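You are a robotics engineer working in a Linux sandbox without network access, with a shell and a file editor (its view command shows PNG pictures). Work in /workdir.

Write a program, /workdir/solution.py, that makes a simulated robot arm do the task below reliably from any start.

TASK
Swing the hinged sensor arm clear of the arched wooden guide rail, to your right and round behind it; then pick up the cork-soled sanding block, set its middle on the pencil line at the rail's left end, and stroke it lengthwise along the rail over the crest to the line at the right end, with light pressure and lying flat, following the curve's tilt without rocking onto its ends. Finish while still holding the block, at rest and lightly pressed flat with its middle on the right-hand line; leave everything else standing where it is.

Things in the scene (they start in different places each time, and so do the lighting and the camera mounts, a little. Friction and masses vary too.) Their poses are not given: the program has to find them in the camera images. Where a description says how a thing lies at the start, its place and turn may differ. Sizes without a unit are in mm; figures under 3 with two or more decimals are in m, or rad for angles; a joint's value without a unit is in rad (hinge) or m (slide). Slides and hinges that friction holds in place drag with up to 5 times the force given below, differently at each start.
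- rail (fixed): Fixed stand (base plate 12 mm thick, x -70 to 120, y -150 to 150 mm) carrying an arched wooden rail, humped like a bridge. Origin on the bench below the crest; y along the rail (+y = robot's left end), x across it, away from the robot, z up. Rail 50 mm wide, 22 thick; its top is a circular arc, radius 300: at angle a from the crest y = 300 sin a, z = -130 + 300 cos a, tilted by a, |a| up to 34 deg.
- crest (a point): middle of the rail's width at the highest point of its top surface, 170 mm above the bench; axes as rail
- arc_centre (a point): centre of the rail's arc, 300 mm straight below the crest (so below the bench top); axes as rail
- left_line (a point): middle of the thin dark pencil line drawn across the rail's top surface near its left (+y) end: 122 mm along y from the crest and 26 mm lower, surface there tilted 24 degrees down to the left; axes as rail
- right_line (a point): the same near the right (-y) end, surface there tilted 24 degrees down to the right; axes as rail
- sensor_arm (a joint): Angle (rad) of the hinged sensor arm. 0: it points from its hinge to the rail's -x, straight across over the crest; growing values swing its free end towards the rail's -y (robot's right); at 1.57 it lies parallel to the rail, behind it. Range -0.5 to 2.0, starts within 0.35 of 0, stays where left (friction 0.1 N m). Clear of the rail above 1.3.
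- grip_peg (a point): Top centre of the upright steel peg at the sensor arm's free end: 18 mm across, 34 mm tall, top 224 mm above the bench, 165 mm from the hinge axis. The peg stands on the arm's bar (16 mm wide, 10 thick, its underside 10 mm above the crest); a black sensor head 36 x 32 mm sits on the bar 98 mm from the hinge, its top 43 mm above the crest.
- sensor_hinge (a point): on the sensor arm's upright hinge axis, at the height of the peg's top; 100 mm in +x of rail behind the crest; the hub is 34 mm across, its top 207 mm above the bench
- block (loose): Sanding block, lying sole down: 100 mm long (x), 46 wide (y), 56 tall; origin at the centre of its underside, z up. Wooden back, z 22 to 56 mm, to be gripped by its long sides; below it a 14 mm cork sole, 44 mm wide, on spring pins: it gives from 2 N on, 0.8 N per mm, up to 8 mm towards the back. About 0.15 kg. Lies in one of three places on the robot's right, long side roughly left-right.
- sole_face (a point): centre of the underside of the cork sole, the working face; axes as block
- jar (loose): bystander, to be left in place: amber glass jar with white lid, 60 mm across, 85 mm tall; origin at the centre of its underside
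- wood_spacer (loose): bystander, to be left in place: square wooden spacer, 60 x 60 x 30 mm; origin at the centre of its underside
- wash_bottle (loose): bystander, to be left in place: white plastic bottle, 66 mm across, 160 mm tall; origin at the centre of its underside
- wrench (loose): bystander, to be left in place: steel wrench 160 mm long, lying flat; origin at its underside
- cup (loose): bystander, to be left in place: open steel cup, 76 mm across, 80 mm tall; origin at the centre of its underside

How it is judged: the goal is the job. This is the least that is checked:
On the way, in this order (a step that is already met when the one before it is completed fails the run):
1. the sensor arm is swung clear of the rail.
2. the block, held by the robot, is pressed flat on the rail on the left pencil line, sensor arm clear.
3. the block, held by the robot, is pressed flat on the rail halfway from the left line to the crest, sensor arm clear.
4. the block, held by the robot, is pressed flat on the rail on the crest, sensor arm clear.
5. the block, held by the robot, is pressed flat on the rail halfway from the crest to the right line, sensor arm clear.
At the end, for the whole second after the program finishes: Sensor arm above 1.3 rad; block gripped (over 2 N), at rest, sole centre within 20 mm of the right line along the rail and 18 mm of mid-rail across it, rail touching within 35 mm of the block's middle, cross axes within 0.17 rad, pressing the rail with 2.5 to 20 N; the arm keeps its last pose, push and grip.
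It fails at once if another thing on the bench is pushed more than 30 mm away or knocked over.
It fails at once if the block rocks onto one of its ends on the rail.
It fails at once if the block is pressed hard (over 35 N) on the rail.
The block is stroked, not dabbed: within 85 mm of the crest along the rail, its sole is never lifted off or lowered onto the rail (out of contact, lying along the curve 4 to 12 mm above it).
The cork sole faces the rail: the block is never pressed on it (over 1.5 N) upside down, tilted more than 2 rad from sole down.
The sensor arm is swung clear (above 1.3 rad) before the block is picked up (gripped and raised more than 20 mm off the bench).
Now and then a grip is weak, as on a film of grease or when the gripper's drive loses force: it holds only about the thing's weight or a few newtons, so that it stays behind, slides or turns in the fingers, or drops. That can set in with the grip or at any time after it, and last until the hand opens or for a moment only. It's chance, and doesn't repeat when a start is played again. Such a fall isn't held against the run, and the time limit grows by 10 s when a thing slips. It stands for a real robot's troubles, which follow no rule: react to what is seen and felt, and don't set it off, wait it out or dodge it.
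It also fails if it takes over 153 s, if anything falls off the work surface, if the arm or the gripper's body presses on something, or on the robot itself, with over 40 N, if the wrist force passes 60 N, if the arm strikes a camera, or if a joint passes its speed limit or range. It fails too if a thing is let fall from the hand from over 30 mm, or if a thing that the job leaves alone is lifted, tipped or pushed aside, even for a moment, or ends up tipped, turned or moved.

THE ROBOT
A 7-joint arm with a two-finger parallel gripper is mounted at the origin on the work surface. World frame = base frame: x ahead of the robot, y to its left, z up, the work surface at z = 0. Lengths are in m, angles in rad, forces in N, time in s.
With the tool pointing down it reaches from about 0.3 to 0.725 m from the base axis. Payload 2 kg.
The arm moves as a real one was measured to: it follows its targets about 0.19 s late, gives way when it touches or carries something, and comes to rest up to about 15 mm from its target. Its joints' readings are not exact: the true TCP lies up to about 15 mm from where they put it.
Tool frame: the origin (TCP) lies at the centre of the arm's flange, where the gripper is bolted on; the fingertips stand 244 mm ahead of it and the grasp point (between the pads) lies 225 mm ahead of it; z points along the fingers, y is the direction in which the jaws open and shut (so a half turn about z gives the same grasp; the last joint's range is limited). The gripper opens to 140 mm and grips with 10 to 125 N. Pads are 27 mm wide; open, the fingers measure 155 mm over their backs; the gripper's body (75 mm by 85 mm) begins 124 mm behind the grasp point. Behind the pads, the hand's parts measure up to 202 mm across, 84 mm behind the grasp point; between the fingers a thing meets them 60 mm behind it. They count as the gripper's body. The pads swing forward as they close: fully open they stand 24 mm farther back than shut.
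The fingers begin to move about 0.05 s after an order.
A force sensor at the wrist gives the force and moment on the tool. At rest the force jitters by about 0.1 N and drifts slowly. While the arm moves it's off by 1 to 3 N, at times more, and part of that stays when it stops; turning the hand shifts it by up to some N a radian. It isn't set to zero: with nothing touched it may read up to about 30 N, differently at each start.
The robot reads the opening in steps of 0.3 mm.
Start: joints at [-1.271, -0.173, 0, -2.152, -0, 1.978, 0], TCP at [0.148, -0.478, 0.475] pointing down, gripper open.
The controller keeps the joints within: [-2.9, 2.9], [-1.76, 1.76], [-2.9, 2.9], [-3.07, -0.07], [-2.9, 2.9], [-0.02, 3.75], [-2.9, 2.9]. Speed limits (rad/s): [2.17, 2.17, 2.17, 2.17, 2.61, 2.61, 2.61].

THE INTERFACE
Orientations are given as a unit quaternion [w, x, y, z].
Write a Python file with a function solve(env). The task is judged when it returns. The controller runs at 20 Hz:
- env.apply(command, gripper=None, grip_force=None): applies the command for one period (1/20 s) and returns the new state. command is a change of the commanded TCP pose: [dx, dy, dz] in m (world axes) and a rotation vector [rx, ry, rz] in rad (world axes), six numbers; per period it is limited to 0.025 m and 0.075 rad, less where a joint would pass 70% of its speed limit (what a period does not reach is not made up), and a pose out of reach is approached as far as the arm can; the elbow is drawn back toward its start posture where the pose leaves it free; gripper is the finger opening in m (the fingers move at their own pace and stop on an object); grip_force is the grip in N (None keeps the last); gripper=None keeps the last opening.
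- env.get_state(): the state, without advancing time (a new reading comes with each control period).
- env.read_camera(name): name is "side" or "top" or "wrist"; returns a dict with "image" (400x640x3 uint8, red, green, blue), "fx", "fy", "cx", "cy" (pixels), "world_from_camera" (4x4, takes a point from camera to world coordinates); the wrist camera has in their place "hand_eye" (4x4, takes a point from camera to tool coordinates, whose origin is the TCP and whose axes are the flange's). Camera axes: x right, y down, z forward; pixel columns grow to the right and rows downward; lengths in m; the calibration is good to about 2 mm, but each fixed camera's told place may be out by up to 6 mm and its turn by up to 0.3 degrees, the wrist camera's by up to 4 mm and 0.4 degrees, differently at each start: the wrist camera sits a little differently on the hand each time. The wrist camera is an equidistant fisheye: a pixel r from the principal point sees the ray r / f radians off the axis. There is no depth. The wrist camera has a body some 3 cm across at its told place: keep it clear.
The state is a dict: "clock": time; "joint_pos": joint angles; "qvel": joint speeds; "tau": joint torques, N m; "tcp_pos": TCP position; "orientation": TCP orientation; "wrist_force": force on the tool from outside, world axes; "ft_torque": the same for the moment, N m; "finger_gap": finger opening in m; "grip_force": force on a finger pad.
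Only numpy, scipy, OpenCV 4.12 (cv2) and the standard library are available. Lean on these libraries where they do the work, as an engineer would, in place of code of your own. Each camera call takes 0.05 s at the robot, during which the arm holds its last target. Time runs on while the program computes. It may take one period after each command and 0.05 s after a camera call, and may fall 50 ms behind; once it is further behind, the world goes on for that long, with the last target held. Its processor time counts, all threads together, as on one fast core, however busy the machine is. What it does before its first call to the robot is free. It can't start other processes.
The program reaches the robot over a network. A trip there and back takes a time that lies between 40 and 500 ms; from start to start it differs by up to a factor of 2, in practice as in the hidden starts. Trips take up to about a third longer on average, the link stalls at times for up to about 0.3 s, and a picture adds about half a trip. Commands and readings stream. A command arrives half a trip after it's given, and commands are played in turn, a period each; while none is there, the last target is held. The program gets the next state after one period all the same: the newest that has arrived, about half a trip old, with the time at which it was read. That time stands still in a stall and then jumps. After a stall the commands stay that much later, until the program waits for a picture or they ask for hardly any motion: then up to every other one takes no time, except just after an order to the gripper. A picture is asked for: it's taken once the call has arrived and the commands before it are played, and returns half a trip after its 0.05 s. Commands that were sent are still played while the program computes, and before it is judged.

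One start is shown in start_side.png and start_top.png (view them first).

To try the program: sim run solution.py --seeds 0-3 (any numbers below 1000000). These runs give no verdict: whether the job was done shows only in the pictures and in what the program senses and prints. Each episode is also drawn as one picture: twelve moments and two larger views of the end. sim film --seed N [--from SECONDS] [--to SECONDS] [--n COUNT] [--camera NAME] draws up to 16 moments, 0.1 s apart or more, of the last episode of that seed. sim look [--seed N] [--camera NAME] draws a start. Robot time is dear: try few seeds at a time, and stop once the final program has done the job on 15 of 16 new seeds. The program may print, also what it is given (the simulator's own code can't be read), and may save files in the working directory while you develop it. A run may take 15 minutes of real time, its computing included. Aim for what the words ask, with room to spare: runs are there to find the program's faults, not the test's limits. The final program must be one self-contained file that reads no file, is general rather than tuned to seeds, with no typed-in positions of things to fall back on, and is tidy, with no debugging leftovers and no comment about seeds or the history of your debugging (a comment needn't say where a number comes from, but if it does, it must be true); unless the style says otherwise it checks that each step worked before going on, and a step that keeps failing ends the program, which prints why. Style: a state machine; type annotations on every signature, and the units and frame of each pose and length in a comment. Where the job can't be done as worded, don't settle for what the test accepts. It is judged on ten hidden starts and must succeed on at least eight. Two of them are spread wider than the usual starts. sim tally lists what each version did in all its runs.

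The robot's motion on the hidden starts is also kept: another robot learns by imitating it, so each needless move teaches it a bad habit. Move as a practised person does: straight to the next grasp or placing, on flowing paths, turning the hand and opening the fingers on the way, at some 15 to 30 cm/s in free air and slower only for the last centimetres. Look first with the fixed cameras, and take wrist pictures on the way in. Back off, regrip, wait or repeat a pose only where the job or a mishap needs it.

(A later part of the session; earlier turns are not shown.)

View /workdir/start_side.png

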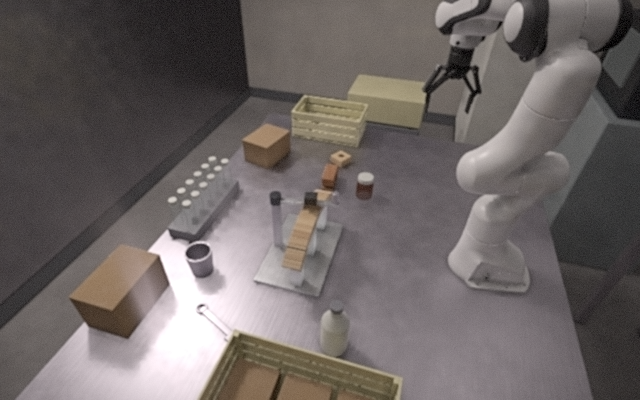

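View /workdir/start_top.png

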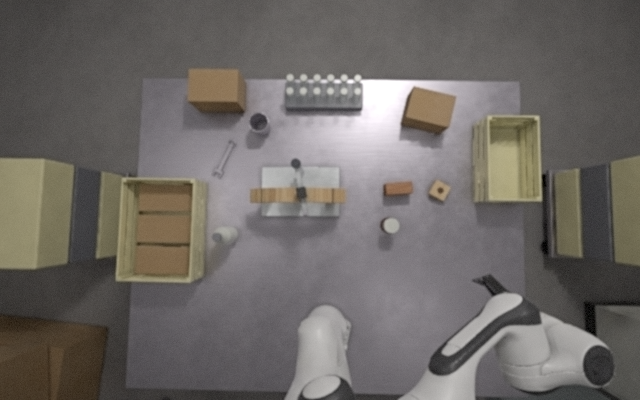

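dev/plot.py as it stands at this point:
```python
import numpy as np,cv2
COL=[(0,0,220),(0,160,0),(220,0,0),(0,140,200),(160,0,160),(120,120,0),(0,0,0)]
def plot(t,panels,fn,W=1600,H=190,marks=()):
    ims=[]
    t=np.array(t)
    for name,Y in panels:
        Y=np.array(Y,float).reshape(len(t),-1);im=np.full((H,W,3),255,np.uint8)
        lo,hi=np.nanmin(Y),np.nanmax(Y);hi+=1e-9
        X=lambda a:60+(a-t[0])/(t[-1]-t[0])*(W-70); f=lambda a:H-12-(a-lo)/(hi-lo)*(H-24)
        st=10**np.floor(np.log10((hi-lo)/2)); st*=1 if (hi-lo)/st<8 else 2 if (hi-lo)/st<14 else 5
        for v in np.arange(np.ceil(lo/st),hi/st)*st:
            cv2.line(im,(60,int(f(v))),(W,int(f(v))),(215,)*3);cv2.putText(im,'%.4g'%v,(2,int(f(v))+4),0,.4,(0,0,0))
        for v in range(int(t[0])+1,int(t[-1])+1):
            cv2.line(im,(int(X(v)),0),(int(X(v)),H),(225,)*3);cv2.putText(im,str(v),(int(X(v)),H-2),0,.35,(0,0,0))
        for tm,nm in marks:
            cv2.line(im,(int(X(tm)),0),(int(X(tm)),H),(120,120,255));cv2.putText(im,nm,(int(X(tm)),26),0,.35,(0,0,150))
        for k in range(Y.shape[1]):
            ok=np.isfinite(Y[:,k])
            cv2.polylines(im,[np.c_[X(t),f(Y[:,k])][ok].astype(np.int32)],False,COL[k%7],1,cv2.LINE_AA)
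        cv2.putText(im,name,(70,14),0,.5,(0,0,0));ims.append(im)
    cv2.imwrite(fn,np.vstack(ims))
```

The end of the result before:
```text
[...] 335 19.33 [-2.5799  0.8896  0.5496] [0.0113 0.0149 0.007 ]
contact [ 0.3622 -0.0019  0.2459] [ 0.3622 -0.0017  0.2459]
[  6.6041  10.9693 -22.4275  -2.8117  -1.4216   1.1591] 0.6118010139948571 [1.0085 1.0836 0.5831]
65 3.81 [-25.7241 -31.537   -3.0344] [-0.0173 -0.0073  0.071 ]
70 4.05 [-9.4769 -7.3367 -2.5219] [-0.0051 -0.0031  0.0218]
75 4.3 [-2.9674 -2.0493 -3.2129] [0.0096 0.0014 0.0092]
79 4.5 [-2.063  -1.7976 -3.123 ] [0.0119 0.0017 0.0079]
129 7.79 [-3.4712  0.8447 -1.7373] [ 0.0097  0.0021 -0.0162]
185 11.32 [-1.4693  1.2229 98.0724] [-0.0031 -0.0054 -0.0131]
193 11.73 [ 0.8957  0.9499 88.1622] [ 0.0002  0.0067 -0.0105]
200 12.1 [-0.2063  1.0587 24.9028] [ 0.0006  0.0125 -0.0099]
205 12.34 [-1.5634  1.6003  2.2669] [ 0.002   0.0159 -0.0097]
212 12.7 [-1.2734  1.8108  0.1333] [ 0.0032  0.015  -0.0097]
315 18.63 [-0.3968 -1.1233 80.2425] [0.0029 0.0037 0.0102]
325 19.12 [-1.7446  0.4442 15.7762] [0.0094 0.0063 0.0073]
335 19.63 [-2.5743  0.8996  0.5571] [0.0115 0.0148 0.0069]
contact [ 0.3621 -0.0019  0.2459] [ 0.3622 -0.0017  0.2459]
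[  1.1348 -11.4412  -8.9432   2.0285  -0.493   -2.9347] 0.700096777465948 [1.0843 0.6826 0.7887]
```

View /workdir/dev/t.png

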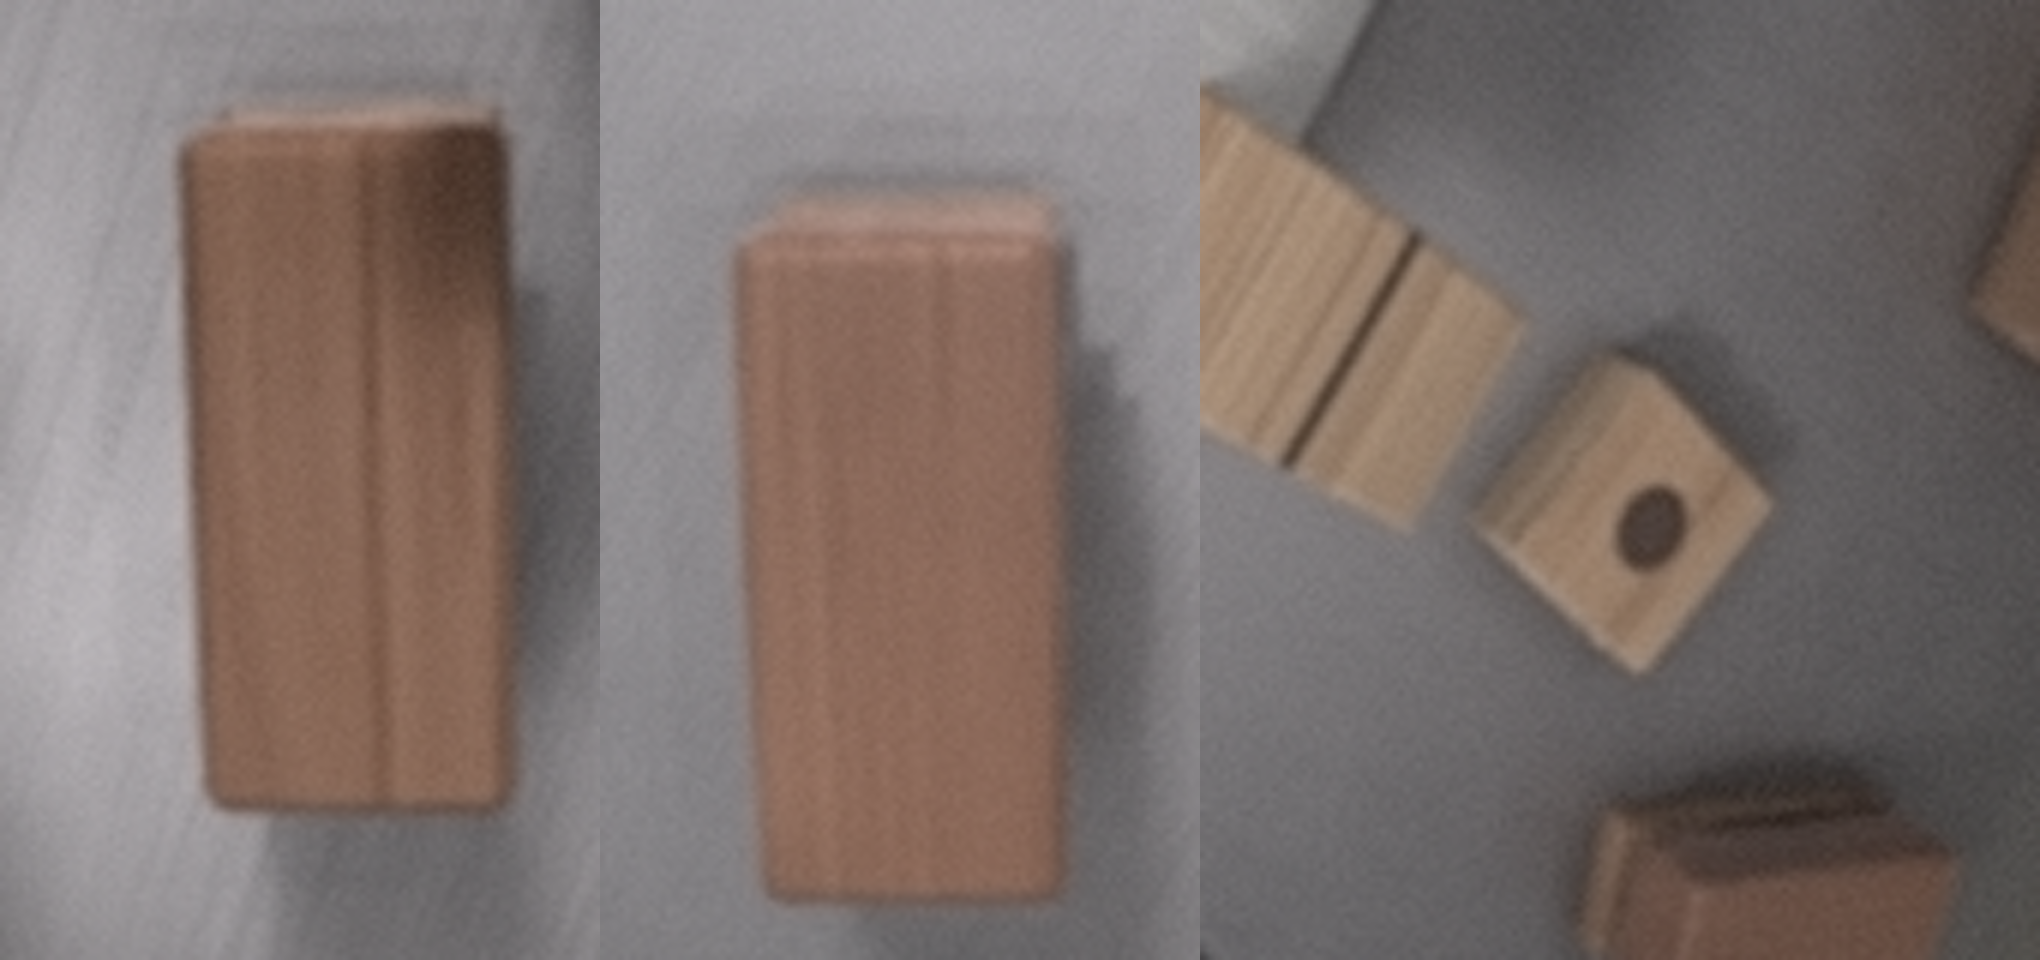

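```bash
cd /workdir; cat > solution.py <<'E'
"""Swing the sensor arm clear, then stroke the sanding block over the arched rail.

Lengths are in m, angles in rad, forces in N and times in s. A pose is a 4x4
matrix; it is in the world frame unless its comment names another. The frames:
  rail   origin on the bench under the crest, y along the rail, z up
  block  origin at the centre of the unloaded sole, x along the block, z up
  hand   the tool frame, moved forward to the grasp point
"""
import math
from collections import deque
from dataclasses import dataclass
from enum import Enum, auto
from typing import Any, Callable, Iterator, Optional, Sequence

import cv2
import numpy as np
from scipy.ndimage import gaussian_filter1d, map_coordinates
from scipy.optimize import least_squares
from scipy.spatial.transform import Rotation

Array = np.ndarray
Vector = Sequence[float] | Array

# The rail and the sensor arm (m and rad, rail frame).
ARC_RADIUS = 0.300
ARC_CENTRE = np.array([0.0, 0.0, -0.130])
RAIL_WIDTH, RAIL_THICKNESS = 0.050, 0.022
RAIL_END = math.radians(34)         # arc angle from the crest, + to the left
LINE = math.radians(24)             # arc angle of the left pencil line
HINGE_X = 0.100
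PEG_RADIUS, PEG_TOP, PEG_WIDTH = 0.165, 0.224, 0.018
HEAD_RADIUS, HEAD_TOP = 0.098, 0.213

# The block (m, block frame).
BLOCK_LENGTH, BLOCK_WIDTH, BLOCK_HEIGHT = 0.100, 0.046, 0.056
BLOCK_ROUNDING = 0.003              # radius of the wooden back's edges
GRIP_HEIGHT = 0.044                 # grasp point above the sole

# The robot.
PERIOD = 0.05                       # s
GRASP_OFFSET = 0.225                # m, TCP to grasp point along tool z
REACH = 0.720                       # m from the base axis, tool pointing down
WRIST_RANGE = 2.62                  # rad of the last joint that is used
FAST, SLOW = 0.28, 0.09             # m/s in free air and for the last centimetres
TURN_RATE = 1.25                    # rad/s
BUMP = 18.0                         # N that stop a move that should touch nothing

# How the job is done.
PEG_OPENING, BLOCK_OPENING = 0.055, 0.076   # m between the pads
PEG_GRIP, BLOCK_GRIP = 25.0, 60.0           # N
PRESS = 7.0                         # N on the rail
PRESS_DEPTH = 0.011                 # m of target below the surface that gives about PRESS
STROKE_SPEED = 0.065                # m/s along the rail


# ---------------------------------------------------------------- geometry

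def pose(xyz: Vector = (0, 0, 0), rotvec: Vector = (0, 0, 0)) -> Array:
    """Pose from a position (m) and a rotation vector (rad)."""
    result = np.eye(4)
    result[:3, :3] = Rotation.from_rotvec(rotvec).as_matrix()
    result[:3, 3] = xyz
    return result


def place(frame: Array, points: Vector) -> Array:
    """Points (m) given in a frame, expressed in that frame's parent."""
    return np.asarray(points) @ frame[:3, :3].T + frame[:3, 3]


def nudged(start: Array, change: Vector) -> Array:
    """Pose shifted (m) and turned (rad) about its own origin, in its parent's axes."""
    result = pose(start[:3, 3] + change[:3], change[3:])
    result[:3, :3] = result[:3, :3] @ start[:3, :3]
    return result


def difference(start: Array, end: Array) -> Array:
    """The change (m, rad) with which nudged() takes start to end."""
    turn = Rotation.from_matrix(end[:3, :3] @ start[:3, :3].T).as_rotvec()
    return np.r_[end[:3, 3] - start[:3, 3], turn]


def raised(start: Array, height: float) -> Array:
    """Pose moved up by height (m)."""
    return pose((0, 0, height)) @ start


def yaw_of(frame: Array) -> float:
    """Heading (rad) of a pose's x axis."""
    return math.atan2(frame[1, 0], frame[0, 0])


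def hand_down(xyz: Vector, yaw: float) -> Array:
    """Hand pose at xyz (m) with the fingers pointing down and x heading yaw (rad)."""
    return pose(xyz, (0, 0, yaw)) @ pose(rotvec=(math.pi, 0, 0))


def on_arc(angle: float, height: float = 0.0, across: float = 0.0) -> Array:
    """Block pose (rail frame) lying along the rail, x to the right, at an arc angle (rad).

    height is above the surface and across is along the rail's x, both in m.
    """
    return (pose(ARC_CENTRE, (-angle, 0, 0))
            @ pose((across, 0, ARC_RADIUS + height), (0, 0, -math.pi / 2)))


def sensor_frame(angle: float) -> Array:
    """Pose (rail frame) on the bench under the hinge, x along the sensor arm."""
    return pose((HINGE_X, 0, 0), (0, 0, math.pi + angle))


def eased(knots: Array, durations: Vector, blend: float) -> Array:
    """One row per period along straight legs, with starts, corners and stop blended.

    durations are those of the legs and blend is the time of one blend, in s.
    """
    times = np.r_[0.0, np.cumsum(durations)]
    half = round(blend / PERIOD / 2)
    window = np.hanning(2 * half + 3)[1:-1]
    ticks = np.arange(1 - 2 * half, math.ceil(times[-1] / PERIOD) + 2 * half + 1) * PERIOD
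    return np.column_stack([
        np.convolve(np.interp(ticks, times, column), window / window.sum(), "valid")
        for column in knots.T])


def path(start: Array, legs: Sequence[tuple[Array, float]], blend: float = 0.6) -> list[Array]:
    """Poses, one per period, from start through legs of (pose, speed in m/s)."""
    knots = np.array([np.zeros(6)] + [difference(start, goal) for goal, _ in legs])
    durations = [max(np.linalg.norm(step[:3]) / speed, np.linalg.norm(step[3:]) / TURN_RATE, 1e-3)
                 for step, (_, speed) in zip(np.diff(knots, axis=0), legs)]
    return [nudged(start, change) for change in eased(knots, durations, blend)]


# ------------------------------------------------------------------ vision

class View:
    """A picture and the camera that took it."""

    def __init__(self, shot: dict[str, Any], tcp: Array) -> None:
        self.fisheye = "hand_eye" in shot
        # Camera pose, world frame.
        self.pose = tcp @ shot["hand_eye"] if self.fisheye else shot["world_from_camera"]
        self.focal = np.array([shot["fx"], shot["fy"]])     # pixels
        self.centre = np.array([shot["cx"], shot["cy"]])    # pixels
        red, green, blue = cv2.split(
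            cv2.GaussianBlur(shot["image"].astype(np.float32), (0, 0), 0.8))
        self.red = red
        self.warmth = red - blue    # linear in the light, so blur does not move its edges
        chroma = np.minimum(red - blue, 2.5 * (red - green)) / (red + green + blue + 20)
        self.wood = np.clip(chroma / 0.13, 0, 1)            # 1 on wood and cork, 0 on grey

    def project(self, points: Array) -> Array:
        """Pixels of world points (m)."""
        local = (points - self.pose[:3, 3]) @ self.pose[:3, :3]
        if self.fisheye:
            radius = np.maximum(np.hypot(local[..., 0], local[..., 1]), 1e-9)
            scale = np.arctan2(radius, local[..., 2]) / radius
        else:
            scale = 1 / local[..., 2]
        return local[..., :2] * scale[..., None] * self.focal + self.centre


def sample(image: Array, pixels: Array) -> Array:
    """Image values at pixels; NaN outside the picture."""
    return map_coordinates(image, [pixels[..., 1], pixels[..., 0]], order=1, cval=np.nan)


@dataclass(frozen=True)
class Shape:
    """Points on the edges of a wooden thing (m, in its own frame)."""
    points: Array
    tangents: Array
    faces: Array        # for each point, the normals of the two faces that meet there
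    rounding: Array     # m, radius of the edge at each point
    marks: Array        # points on dark lines, which run along the thing's x axis


def rail_shape() -> Shape:
    """The rail's long edges, end edges and pencil lines."""
    rows = []
    across = np.array([1.0, 0.0, 0.0])
    for radius, up in ((ARC_RADIUS, 1), (ARC_RADIUS - RAIL_THICKNESS, -1)):
        for side in (-1, 1):
            for angle in np.linspace(0.02 - RAIL_END, RAIL_END - 0.02, 44):
                frame = on_arc(angle, radius - ARC_RADIUS, side * RAIL_WIDTH / 2)
                rows.append((frame[:3, 3], frame[:3, 0], side * across, up * frame[:3, 2]))
            for x in np.linspace(-0.02, 0.02, 9):
                frame = on_arc(side * RAIL_END, radius - ARC_RADIUS, x)
                rows.append((frame[:3, 3], across, -side * frame[:3, 0], up * frame[:3, 2]))
    marks = [on_arc(angle, 0, x)[:3, 3]
             for angle in (-LINE, LINE) for x in np.linspace(-0.02, 0.02, 9)]
    table = np.array(rows)
    return Shape(table[:, 0], table[:, 1], table[:, 2:], np.zeros(len(rows)), np.array(marks))


def block_shape() -> Shape:
    """The twelve edges of the block; all but the sole's are rounded."""
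    bounds = np.array([[-BLOCK_LENGTH / 2, -BLOCK_WIDTH / 2, 0],
                       [BLOCK_LENGTH / 2, BLOCK_WIDTH / 2, BLOCK_HEIGHT]])
    axes = np.eye(3)
    rows, rounding = [], []
    for i, j, k in ((0, 1, 2), (1, 2, 0), (2, 0, 1)):
        for along in np.arange(bounds[0, i] + 0.007, bounds[1, i] - 0.005, 0.005):
            for end_j, end_k in ((0, 0), (0, 1), (1, 0), (1, 1)):
                point = along * axes[i] + bounds[end_j, j] * axes[j] + bounds[end_k, k] * axes[k]
                faces = (2 * end_j - 1) * axes[j], (2 * end_k - 1) * axes[k]
                rounding.append(BLOCK_ROUNDING if point[2] > 0 else 0.0)
                rows.append((point - rounding[-1] * sum(faces), axes[i], *faces))
    table = np.array(rows)
    return Shape(table[:, 0], table[:, 1], table[:, 2:], np.array(rounding), np.zeros((0, 3)))


RAIL, BLOCK = rail_shape(), block_shape()


def outline(view: View, shape: Shape, where: Array) -> tuple[Array, Array]:
    """Points (m) of a shape's outline as the camera sees it, and outward unit vectors.

    Both are in the shape's frame; where is the shape's pose.
    """
    sight = place(np.linalg.inv(where), view.pose[:3, 3]) - shape.points
    facing = np.einsum("nfi,ni->nf", shape.faces, sight) > 0
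    keep = facing[:, 0] != facing[:, 1]
    outward = np.cross(shape.tangents[keep], sight[keep])
    outward /= np.linalg.norm(outward, axis=1, keepdims=True)
    outward *= np.sign(np.sum(outward * shape.faces[keep].sum(1), axis=1, keepdims=True))
    return shape.points[keep] + shape.rounding[keep, None] * outward, outward


def search(view: View, image: Array, points: Array, outward: Array, reach: float,
           order: int) -> tuple[Array, Array, Array]:
    """Look up to reach pixels from world points for a falling edge (order 1) or a dark line (2).

    Returns the pixels found, the unit directions searched and which finds are clear.
    """
    pixels = view.project(points)
    normals = view.project(points + 1e-3 * outward) - pixels
    normals /= np.linalg.norm(normals, axis=1, keepdims=True)
    steps = np.arange(-reach - 2, reach + 2.1, 0.5)
    profile = sample(image, pixels[:, None] + steps[:, None] * normals[:, None])
    response = (-1) ** order * gaussian_filter1d(profile, 1.5, axis=1, order=order)
    inside = np.isfinite(response).all(axis=1)
    response = np.where(inside[:, None], response, 0.0)
    best = np.argmax(response[:, 4:-4], axis=1) + 4
    before, peak, after = (response[np.arange(len(best)), best + k] for k in (-1, 0, 1))
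    clear = (peak > before) & (peak >= after) & (peak > max(1.0, 0.35 * np.percentile(peak, 75)))
    offset = steps[best] + 0.25 * (before - after) / np.minimum(before - 2 * peak + after, -1e-6)
    return pixels + offset[:, None] * normals, normals, clear


def fit(view: View, shape: Shape, guess: Array, slack: Vector,
        reaches: Sequence[float] = (5, 3, 2)) -> tuple[Array, float]:
    """Fit a shape's pose to its edges in a picture.

    slack is how far the guess may be out (m, rad) along and about its own axes.
    Returns the pose and the share of the shape's points that agree with it.
    """
    def moved(scaled: Array) -> Array:
        change = scaled * slack
        return guess @ pose(change[:3], change[3:])

    def misfit(scaled: Array, points: Array, found: Array, normals: Array) -> Array:
        pixels = view.project(place(moved(scaled), points))
        return np.r_[np.sum((pixels - found) * normals, axis=1), scaled]

    scaled, share = np.zeros(6), 0.0
    for reach in reaches:
        where = moved(scaled)
        points, outward = outline(view, shape, where)
        finds = [search(view, view.warmth, place(where, points), outward @ where[:3, :3].T,
                        reach, 1)]
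        if len(shape.marks):
            finds.append(search(view, view.red, place(where, shape.marks), where[:3, 1],
                                reach + 1, 2))
        found, normals, clear = (np.concatenate(part) for part in zip(*finds))
        points = np.r_[points, shape.marks]
        result = least_squares(misfit, scaled, args=(points[clear], found[clear], normals[clear]),
                               loss="soft_l1", f_scale=reach / 4, max_nfev=6, ftol=1e-3)
        scaled = result.x
        share = np.sum(np.abs(result.fun[:-6]) < 1.5) / len(points)
    return moved(scaled), float(share)


def slid_onto_wood(view: View, shape: Shape, guess: Array, span: float) -> Array:
    """The guessed pose, slid up to span (m) in its x and y to put its outline round wood."""
    points, outward = outline(view, shape, guess)
    steps = np.arange(-span, span + 1e-6, 0.003)
    shifts = np.array([(x, y, 0.0) for x in steps for y in steps])
    inner, outer = (
        sample(view.wood, view.project(place(guess, points + margin * outward + shifts[:, None])))
        for margin in (-0.003, 0.003))
    return guess @ pose(shifts[np.argmax(np.nansum(inner - outer, axis=1))])


def find_bar(view: View, size: Vector, height: float, yaws: Array,
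             cell: float) -> tuple[Array, float]:
    """Find a free-standing wooden rectangle of size (m) at a height (m) within the arm's reach.

    Returns the pose on the bench under it, x along its first side, and a score up to 1.
    """
    x, y = np.meshgrid(np.arange(0.2, 0.8, cell), np.arange(-0.65, 0.5, cell))
    pixels = view.project(np.dstack([x, y, np.full_like(x, height)])).astype(np.float32)
    plan = cv2.remap(view.wood, pixels, None, cv2.INTER_LINEAR)
    half = int((max(size) / 2 + 0.03) / cell)
    v, u = np.mgrid[-half:half + 1, -half:half + 1] * cell
    scores = []
    for yaw in yaws:
        outside = np.maximum(abs(u * math.cos(yaw) + v * math.sin(yaw)) - size[0] / 2,
                             abs(v * math.cos(yaw) - u * math.sin(yaw)) - size[1] / 2)
        body, ring = outside < 0, (outside > 0.004) & (outside < 0.022)
        scores.append(cv2.filter2D(plan, -1, body / body.sum() - ring / ring.sum()))
    turn, row, column = np.unravel_index(np.argmax(scores), (len(yaws), *x.shape))
    return (pose((x[row, column], y[row, column], 0), (0, 0, yaws[turn])),
            float(scores[turn][row, column]))


def find_sensor_angle(view: View, rail: Array, low: float, high: float) -> float:
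    """The sensor arm's angle (rad), between low and high, from its black head."""
    angles = np.arange(low, high, 0.008)
    head = np.array([(HEAD_RADIUS + x, y, HEAD_TOP)
                     for x in np.linspace(-0.012, 0.012, 5) for y in np.linspace(-0.017, 0.017, 13)])
    points = np.array([place(rail @ sensor_frame(angle), head) for angle in angles])
    return float(angles[np.nanargmin(sample(view.red, view.project(points)).mean(axis=1))])


# ------------------------------------------------------------------- robot

class Robot:
    """Streams hand poses to the arm and keeps track of what it senses."""

    def __init__(self, env: Any) -> None:
        self.env = env
        self.state = env.get_state()
        self.target = self.hand             # hand pose last commanded
        self.free = True                    # whether the hand touches nothing fixed
        self.samples: deque[tuple[Array, Array]] = deque(maxlen=600)
        self.bias_world = np.array(self.state["wrist_force"])   # N, world axes
        self.bias_hand = np.zeros(3)                            # N, hand axes

    @property
    def tcp(self) -> Array:
        """Measured TCP pose."""
        turn = Rotation.from_quat(self.state["orientation"], scalar_first=True)
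        return pose(self.state["tcp_pos"], turn.as_rotvec())

    @property
    def hand(self) -> Array:
        """Measured hand pose."""
        return self.tcp @ pose((0, 0, GRASP_OFFSET))

    @property
    def force(self) -> Array:
        """Contact force on the hand (N, world axes)."""
        return self.state["wrist_force"] - self.bias_world - self.tcp[:3, :3] @ self.bias_hand

    def step(self, target: Array, opening: Optional[float] = None,
             grip: Optional[float] = None) -> None:
        """Command a hand pose, and a finger opening (m) and grip (N), for one period."""
        to_tcp = pose((0, 0, -GRASP_OFFSET))
        self.state = self.env.apply(difference(self.target @ to_tcp, target @ to_tcp),
                                    gripper=opening, grip_force=grip)
        self.target = target
        if self.free:
            self.samples.append((self.tcp[:3, :3], np.array(self.state["wrist_force"])))

    def hold(self, duration: float) -> None:
        """Keep the target for a duration (s)."""
        for _ in range(round(duration / PERIOD)):
            self.step(self.target)

    def follow(self, poses: Sequence[Array], opening: Optional[float] = None) -> bool:
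        """Play hand poses; False if the hand bumped into something and gave way."""
        for target in poses:
            self.step(target, opening)
            opening = None
            if np.linalg.norm(self.force) > BUMP:
                for target in path(self.target, [(raised(self.hand, 0.01), FAST)], 0.2):
                    self.step(target)
                return False
        return True

    def tare(self) -> None:
        """Fit the force sensor's offset, part fixed in the world and part turning with the hand."""
        turns, readings = (np.array(part) for part in zip(*self.samples))
        design = np.concatenate([np.broadcast_to(np.eye(3), turns.shape), turns], axis=2)
        design = np.r_[design.reshape(-1, 6), 0.5 * np.eye(6)[3:]]
        self.bias_hand = np.linalg.lstsq(design, np.r_[readings.ravel(), 0, 0, 0])[0][3:]
        self.bias_world = np.mean(readings[-8:] - turns[-8:] @ self.bias_hand, axis=0)

    def look(self, camera: str) -> View:
        """Take a picture."""
        shot = self.env.read_camera(camera)
        self.state = self.env.get_state()
        return View(shot, self.tcp)

    def holds(self, width: float) -> bool:
        """Whether the pads squeeze something of about that width (m)."""
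        return abs(self.state["finger_gap"] - width) < 0.006 and self.state["grip_force"] > 2.0

    def close_on(self, width: float, grip: float) -> bool:
        """Close the fingers with a grip (N); True once they hold something of that width (m)."""
        self.step(self.target, 0.0, grip)
        for _ in range(round(2.0 / PERIOD)):
            self.step(self.target)
            if self.holds(width):
                return True
        return False


# --------------------------------------------------------------------- job

class State(Enum):
    SURVEY = auto()
    REACH_PEG = auto()
    GRIP_PEG = auto()
    SWING = auto()
    REACH_BLOCK = auto()
    GRIP_BLOCK = auto()
    CARRY = auto()
    SET_DOWN = auto()
    STROKE = auto()
    FINISH = auto()
    DONE = auto()


class Job:
    """The state machine: each state's method does one step and names the next state."""

    def __init__(self, env: Any) -> None:
        self.robot = Robot(env)
        self.rail = np.eye(4)       # rail pose
        self.block = np.eye(4)      # block pose
        self.sensor_angle = 0.0     # rad
        self.in_hand = np.eye(4)    # block pose, hand frame

    def run(self) -> None:
        state = State.SURVEY
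        while state is not State.DONE:
            state = getattr(self, state.name.lower())()

    def peg(self, angle: float) -> Array:
        return place(self.rail @ sensor_frame(angle), (PEG_RADIUS, 0, PEG_TOP - 0.003))

    def peg_grasp(self) -> Array:
        peg = self.peg(self.sensor_angle)
        yaw = max(yaw_of(self.rail) + self.sensor_angle - math.pi,
                  math.atan2(peg[1], peg[0]) - WRIST_RANGE)
        return hand_down(peg, yaw)

    def block_grasp(self) -> Array:
        return hand_down(place(self.block, (0, 0, GRIP_HEIGHT)), yaw_of(self.block) % math.pi - math.pi)

    def survey(self) -> State:
        view = self.robot.look("top")
        rail, _ = find_bar(view, (RAIL_WIDTH, 0.33), 0.15, np.arange(-0.6, 0.61, 0.06), 0.007)
        self.top_rail, q = fit(view, RAIL, rail, (0.02, 0.02, 0, 0, 0, 0.1), (4, 2))
        self.rail = self.top_rail
        block, _ = find_bar(view, (0.105, 0.048), 0.04, np.arange(0, math.pi, 0.175), 0.006)
        self.block, qb = fit(view, BLOCK, block, (0.02, 0.02, 0, 0, 0, 0.2), (3, 2))
        self.sensor_angle = find_sensor_angle(view, self.rail, -0.5, 0.6)
        print(self.rail[:3, 3], yaw_of(self.rail), q, self.block[:3, 3], yaw_of(self.block), qb, self.sensor_angle)
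        return State.REACH_PEG

    def reach_peg(self) -> State:
        robot = self.robot
        hover = raised(self.peg_grasp(), 0.085)
        robot.follow(path(robot.target, [(hover, FAST)]), PEG_OPENING)
        robot.hold(0.25)
        view = robot.look("wrist")
        guess = slid_onto_wood(view, RAIL, self.rail, 0.036)
        self.rail, q = fit(view, RAIL, guess, (0.02, 0.02, 0.01, 0.012, 0.012, 0.03))
        self.sensor_angle = find_sensor_angle(view, self.rail, self.sensor_angle - 0.15, self.sensor_angle + 0.15)
        print('rail', difference(self.top_rail, self.rail), q, self.sensor_angle)
        self.block[:2, 3] += (self.rail - self.top_rail)[:2, 3]
        return State.GRIP_PEG

    def grip_peg(self) -> State:
        robot = self.robot
        robot.tare()
        robot.free = False
        grasp = self.peg_grasp()
        robot.follow(path(robot.target, [(raised(grasp, 0.035), 0.18), (grasp, SLOW)], 0.4))
        robot.hold(0.15)
        print(robot.close_on(PEG_WIDTH, PEG_GRIP))
        return State.SWING

    def swing(self) -> State:
        robot = self.robot
        goal = max([1.5] + [a for a in np.arange(1.5, 1.73, 0.02) if np.hypot(*self.peg(a)[:2]) < REACH])
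        yaw = yaw_of(robot.target) - self.sensor_angle
        angles = eased(np.array([[self.sensor_angle], [goal]]), [(goal - self.sensor_angle) / 1.0], 0.6)
        robot.follow([hand_down(self.peg(a), yaw + a) for a in angles[:, 0]])
        robot.hold(0.2)
        robot.step(robot.target, BLOCK_OPENING)
        robot.hold(0.1)
        return State.REACH_BLOCK

    def reach_block(self) -> State:
        robot = self.robot
        hover = raised(self.block_grasp(), 0.11)
        clear = raised(robot.target, 0.06)
        robot.follow(path(robot.target, [(clear, 0.2), (raised(hover, 0.11), FAST), (hover, FAST)]))
        robot.hold(0.25)
        view = robot.look("wrist")
        guess = slid_onto_wood(view, BLOCK, self.block, 0.03)
        block, q = fit(view, BLOCK, guess, (0.02, 0.02, 0.004, 0, 0, 0.1))
        print('block', difference(self.block, block), q)
        self.block = block
        return State.GRIP_BLOCK

    def grip_block(self) -> State:
        robot = self.robot
        grasp = self.block_grasp()
        aim = nudged(grasp, difference(robot.hand, robot.target) * (1, 1, 0, 1, 1, 0))
        robot.follow(path(robot.target, [(raised(aim, 0.06), 0.18), (aim, SLOW)], 0.4))
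        robot.hold(0.15)
        print(robot.close_on(BLOCK_WIDTH, BLOCK_GRIP))
        self.in_hand = np.linalg.inv(robot.hand) @ pose(self.block[:3, 3], (0, 0, yaw_of(grasp)))
        print('in hand', difference(pose((0, 0, GRIP_HEIGHT), (math.pi, 0, 0)), self.in_hand))
        self.in_hand = pose((self.in_hand[0, 3], 0, self.in_hand[2, 3]), (math.pi, 0, 0))
        return State.CARRY

    def hand_for(self, block: Array) -> Array:
        return self.rail @ block @ np.linalg.inv(self.in_hand)

    def carry(self) -> State:
        robot = self.robot
        robot.free = True
        lifted = raised(robot.target, 0.13)
        over = self.hand_for(pose((-0.03, -0.12, 0.21), (0, 0, -math.pi / 2)))
        hover = self.hand_for(on_arc(0.22, 0.055, -0.06))
        robot.follow(path(robot.target, [(lifted, 0.22), (over, FAST), (hover, 0.22)]))
        robot.hold(0.25)
        view = robot.look("wrist")
        rail, q = fit(view, RAIL, self.rail, (0.006, 0.006, 0.003, 0.004, 0.004, 0.008), (8, 4, 2))
        block, qb = fit(view, BLOCK, robot.hand @ self.in_hand, (0.01, 0.005, 0.01, 0, 0.1, 0.02), (10, 4, 2))
        print('rail', difference(self.rail, rail), q, 'blk', difference(self.in_hand, np.linalg.inv(robot.hand) @ block), qb)
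        self.rail = rail
        return State.SET_DOWN

    def lie(self) -> Array:
        block = np.linalg.inv(self.rail) @ self.robot.hand @ self.in_hand
        x, y, z = block[:3, 3] - ARC_CENTRE
        angle = math.atan2(y, z)
        return np.array([angle, math.hypot(y, z) - ARC_RADIUS, x, math.atan2(block[1, 2], block[2, 2]) - angle])

    def press(self, angle: float) -> None:
        robot = self.robot
        _, height, across, tilt = self.lie()
        force = -robot.force @ robot.hand[:3, 2]
        self.depth += np.clip(0.0008 * (PRESS - force), -0.01, 0.004) * PERIOD
        self.across -= 0.5 * across * PERIOD
        self.tilt -= 0.5 * tilt * PERIOD
        robot.step(self.hand_for(on_arc(angle, -self.depth, self.across) @ pose(rotvec=(0, -self.tilt, 0))))

    def set_down(self) -> State:
        robot = self.robot
        robot.follow(path(robot.target, [(self.hand_for(on_arc(LINE, 0.03)), 0.15),
                                         (self.hand_for(on_arc(LINE, 0.008)), SLOW),
                                         (self.hand_for(on_arc(LINE, -PRESS_DEPTH)), 0.03)], 0.4)[:20])
        robot.tare()
        robot.free = False
        robot.follow(path(robot.target, [(self.hand_for(on_arc(LINE, 0.008)), SLOW),
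                                         (self.hand_for(on_arc(LINE, -PRESS_DEPTH)), 0.03)], 0.4))
        self.depth, self.across, self.tilt = PRESS_DEPTH, 0.0, 0.0
        robot.hold(0.7)
        for _ in range(10):
            self.press(LINE)
        print('down', self.lie(), robot.force)
        return State.STROKE

    def stroke(self) -> State:
        for angle in eased(np.array([[LINE], [-LINE]]), [2 * LINE * ARC_RADIUS / STROKE_SPEED], 0.8)[:, 0]:
            self.press(angle)
        return State.FINISH

    def finish(self) -> State:
        for _ in range(30):
            self.press(-LINE)
        print('end', self.lie(), self.robot.force)
        self.robot.look("wrist")
        return State.DONE


def solve(env: Any) -> None:
    cv2.setNumThreads(1)
    Job(env).run()
E
cat > dev/tail.py <<'E'

# ---- dev logging wrapper
import pickle as _pk, time as _time, traceback as _tb
np.set_printoptions(precision=4,suppress=True,linewidth=160)
class _Env:
    def __init__(s,env): s.env=env;s.log=[];s.shots=[];s.marks=[];s.job=None
    def get_state(s): return s.env.get_state()
    def apply(s,c,gripper=None,grip_force=None):
        j=s.job
        if '_inject' in globals(): c,gripper,grip_force=_inject(s,c,gripper,grip_force)
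        st=s.env.apply(c,gripper=gripper,grip_force=grip_force)
        s.log.append(dict(s=st,target=j.robot.target,hand=j.robot.hand,force=j.robot.force,lie=np.array(tuple(j.lie())),depth=getattr(j,'depth',0),state=s.marks[-1][1]))
        return st
    def read_camera(s,n):
        r=s.env.read_camera(n);j=s.job
        s.shots.append(dict(name=n,shot=r,s=s.env.get_state(),state=s.marks[-1][1],rail=j.rail.copy(),block=j.block.copy(),in_hand=j.in_hand.copy(),th=j.sensor_angle));return r
def solve(env):
    cv2.setNumThreads(1)
    e=_Env(env);j=e.job=Job(e)
    def wrap(n):
        f=getattr(j,n)
        def g():
            e.marks.append((j.robot.state['clock'],n));return f()
        setattr(j,n,g)
    for st in State:
        if hasattr(j,st.name.lower()): wrap(st.name.lower())
    try: j.run()
    except Exception: print(_tb.format_exc())
    finally:
        k=int(e.shots[0]['shot']['world_from_camera'][0,3]*1e6)
        print('ID',k,' '.join('%s@%.1f'%(n,t) for t,n in e.marks))
        if '_report' in globals(): _report(e)
        _pk.dump(dict(log=e.log,shots=e.shots,marks=e.marks,rail=j.rail,in_hand=j.in_hand),open('/workdir/dev/data/r%d.pkl'%k,'wb'))
E
cat > dev/run.sh <<'E'
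cd /workdir; cat solution.py dev/tail.py $2 > dev/logged.py; sim run dev/logged.py --seeds $1 | tee dev/last.txt
python3 - <<'P'
import re,os
t=open('/workdir/dev/last.txt').read()
for m in re.finditer(r'^seed (\d+): (?:(?!^seed ).)*?ID (\d+)',t,re.S|re.M):
    os.replace(f'/workdir/dev/data/r{m[2]}.pkl',f'/workdir/dev/data/run{m[1]}.pkl')
P
E
cat > dev/pl.py <<'E'
import sys,pickle,numpy as np
sys.path.insert(0,'/workdir');from solution import *
from plot import plot
d=pickle.load(open(f'data/run{sys.argv[1]}.pkl','rb'));L=d['log']
if len(sys.argv)>2: L=[l for l in L if float(sys.argv[2])<l['s']['clock']<float(sys.argv[3])]
t=[l['s']['clock'] for l in L];lie=np.array([l['lie'] for l in L]);near=np.where((lie[:,1]<.03)&(lie[:,1]>-.04)&(abs(lie[:,2])<.03),1,np.nan)[:,None]
plot(t,[('hand',[l['hand'][:3,3] for l in L]),('F hand x,y,-z',[l['force']@l['hand'][:3,:3]*(1,1,-1) for l in L]),('angle',lie[:,:1]*near),
 ('height, across, -depth mm',np.c_[lie[:,1:3],[-l['depth'] for l in L]]*1e3*near),('tilt err',lie[:,3:4]*near),('gap mm, grip',[(l['s']['finger_gap']*1e3,l['s']['grip_force']) for l in L]),('q',[l['s']['joint_pos'] for l in L])],'pl.png',marks=d['marks'])
E
bash dev/run.sh 0-1
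```

```text
seed 0: ran (29.18 s, 0.06 s of it while the program computed)
  peaks (forces smoothed over 0.04 s; joint_speed as a share of its limit): {'wrist_N': 5.4, 'joint_speed': 0.5}
  printed:
    [0.5327 0.0199 0.    ] -0.24458707162663634 0.9435483870967742 [ 0.5019 -0.2296  0.    ] 1.9240849336468033 1.0 0.20400000000000063
    rail [-0.0017 -0.0126  0.0032 -0.0015 -0.0043 -0.0036] 0.8870967741935484 0.17400000000000063
    True
    block [ 0.0019 -0.0018 -0.0042  0.      0.     -0.004 ] 1.0
    True
    in hand [-0.001  -0.0012  0.0012  0.0037 -0.0071 -0.0028]
    rail [ 0.0062  0.0009  0.0024 -0.0095 -0.0008  0.0011] 0.6209677419354839 blk [-0.0022  0.0006 -0.0016  0.      0.0166  0.0024] 0.8823529411764706
    down [ 0.4107 -0.007   0.0005  0.0227] [0.7035 2.7351 3.8306]
    end [-0.4301 -0.0161 -0.0041  0.0096] [-1.045  -1.2623  5.8195]
    ID 401594 survey@0.0 reach_peg@0.5 grip_peg@4.2 swing@6.1 reach_block@8.6 grip_block@11.3 carry@13.5 set_down@17.2 stroke@20.6 finish@25.3
seed 1: ran (31.48 s, 0.06 s of it while the program computed)
  peaks (forces smoothed over 0.04 s; joint_speed as a share of its limit): {'wrist_N': 7.15, 'joint_speed': 0.5}
  printed:
    [0.5855 0.1235 0.    ] 0.06986727038766502 0.9596774193548387 [ 0.5474 -0.2839  0.    ] 2.110243159848507 1.0 -0.19599999999999973
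    rail [ 0.0118 -0.0163  0.0047 -0.0094 -0.0114 -0.0055] 0.9435483870967742 -0.24999999999999967
    True
    block [-0.0068 -0.0102 -0.0037  0.      0.     -0.0001] 1.0
    True
    in hand [ 0.0011  0.0009  0.0015  0.     -0.0031 -0.0023]
    rail [ 0.0024 -0.0028  0.0007 -0.0058 -0.0021 -0.0005] 0.5887096774193549 blk [-0.0015  0.0041 -0.0018  0.      0.0456 -0.0002] 0.7647058823529411
    down [ 0.4073 -0.0054 -0.0013  0.0245] [-1.469   2.5429  4.6111]
    end [-0.4333 -0.0167 -0.0055  0.0046] [-1.6281 -2.1851  4.4811]
    ID 384088 survey@0.0 reach_peg@0.5 grip_peg@4.8 swing@6.8 reach_block@9.6 grip_block@13.0 carry@15.3 set_down@19.6 stroke@23.0 finish@27.7
seed 0 drawn, picture: /workdir/pics/film_16_0.png
seed 1 drawn, picture: /workdir/pics/film_16_1.png
2 run
```

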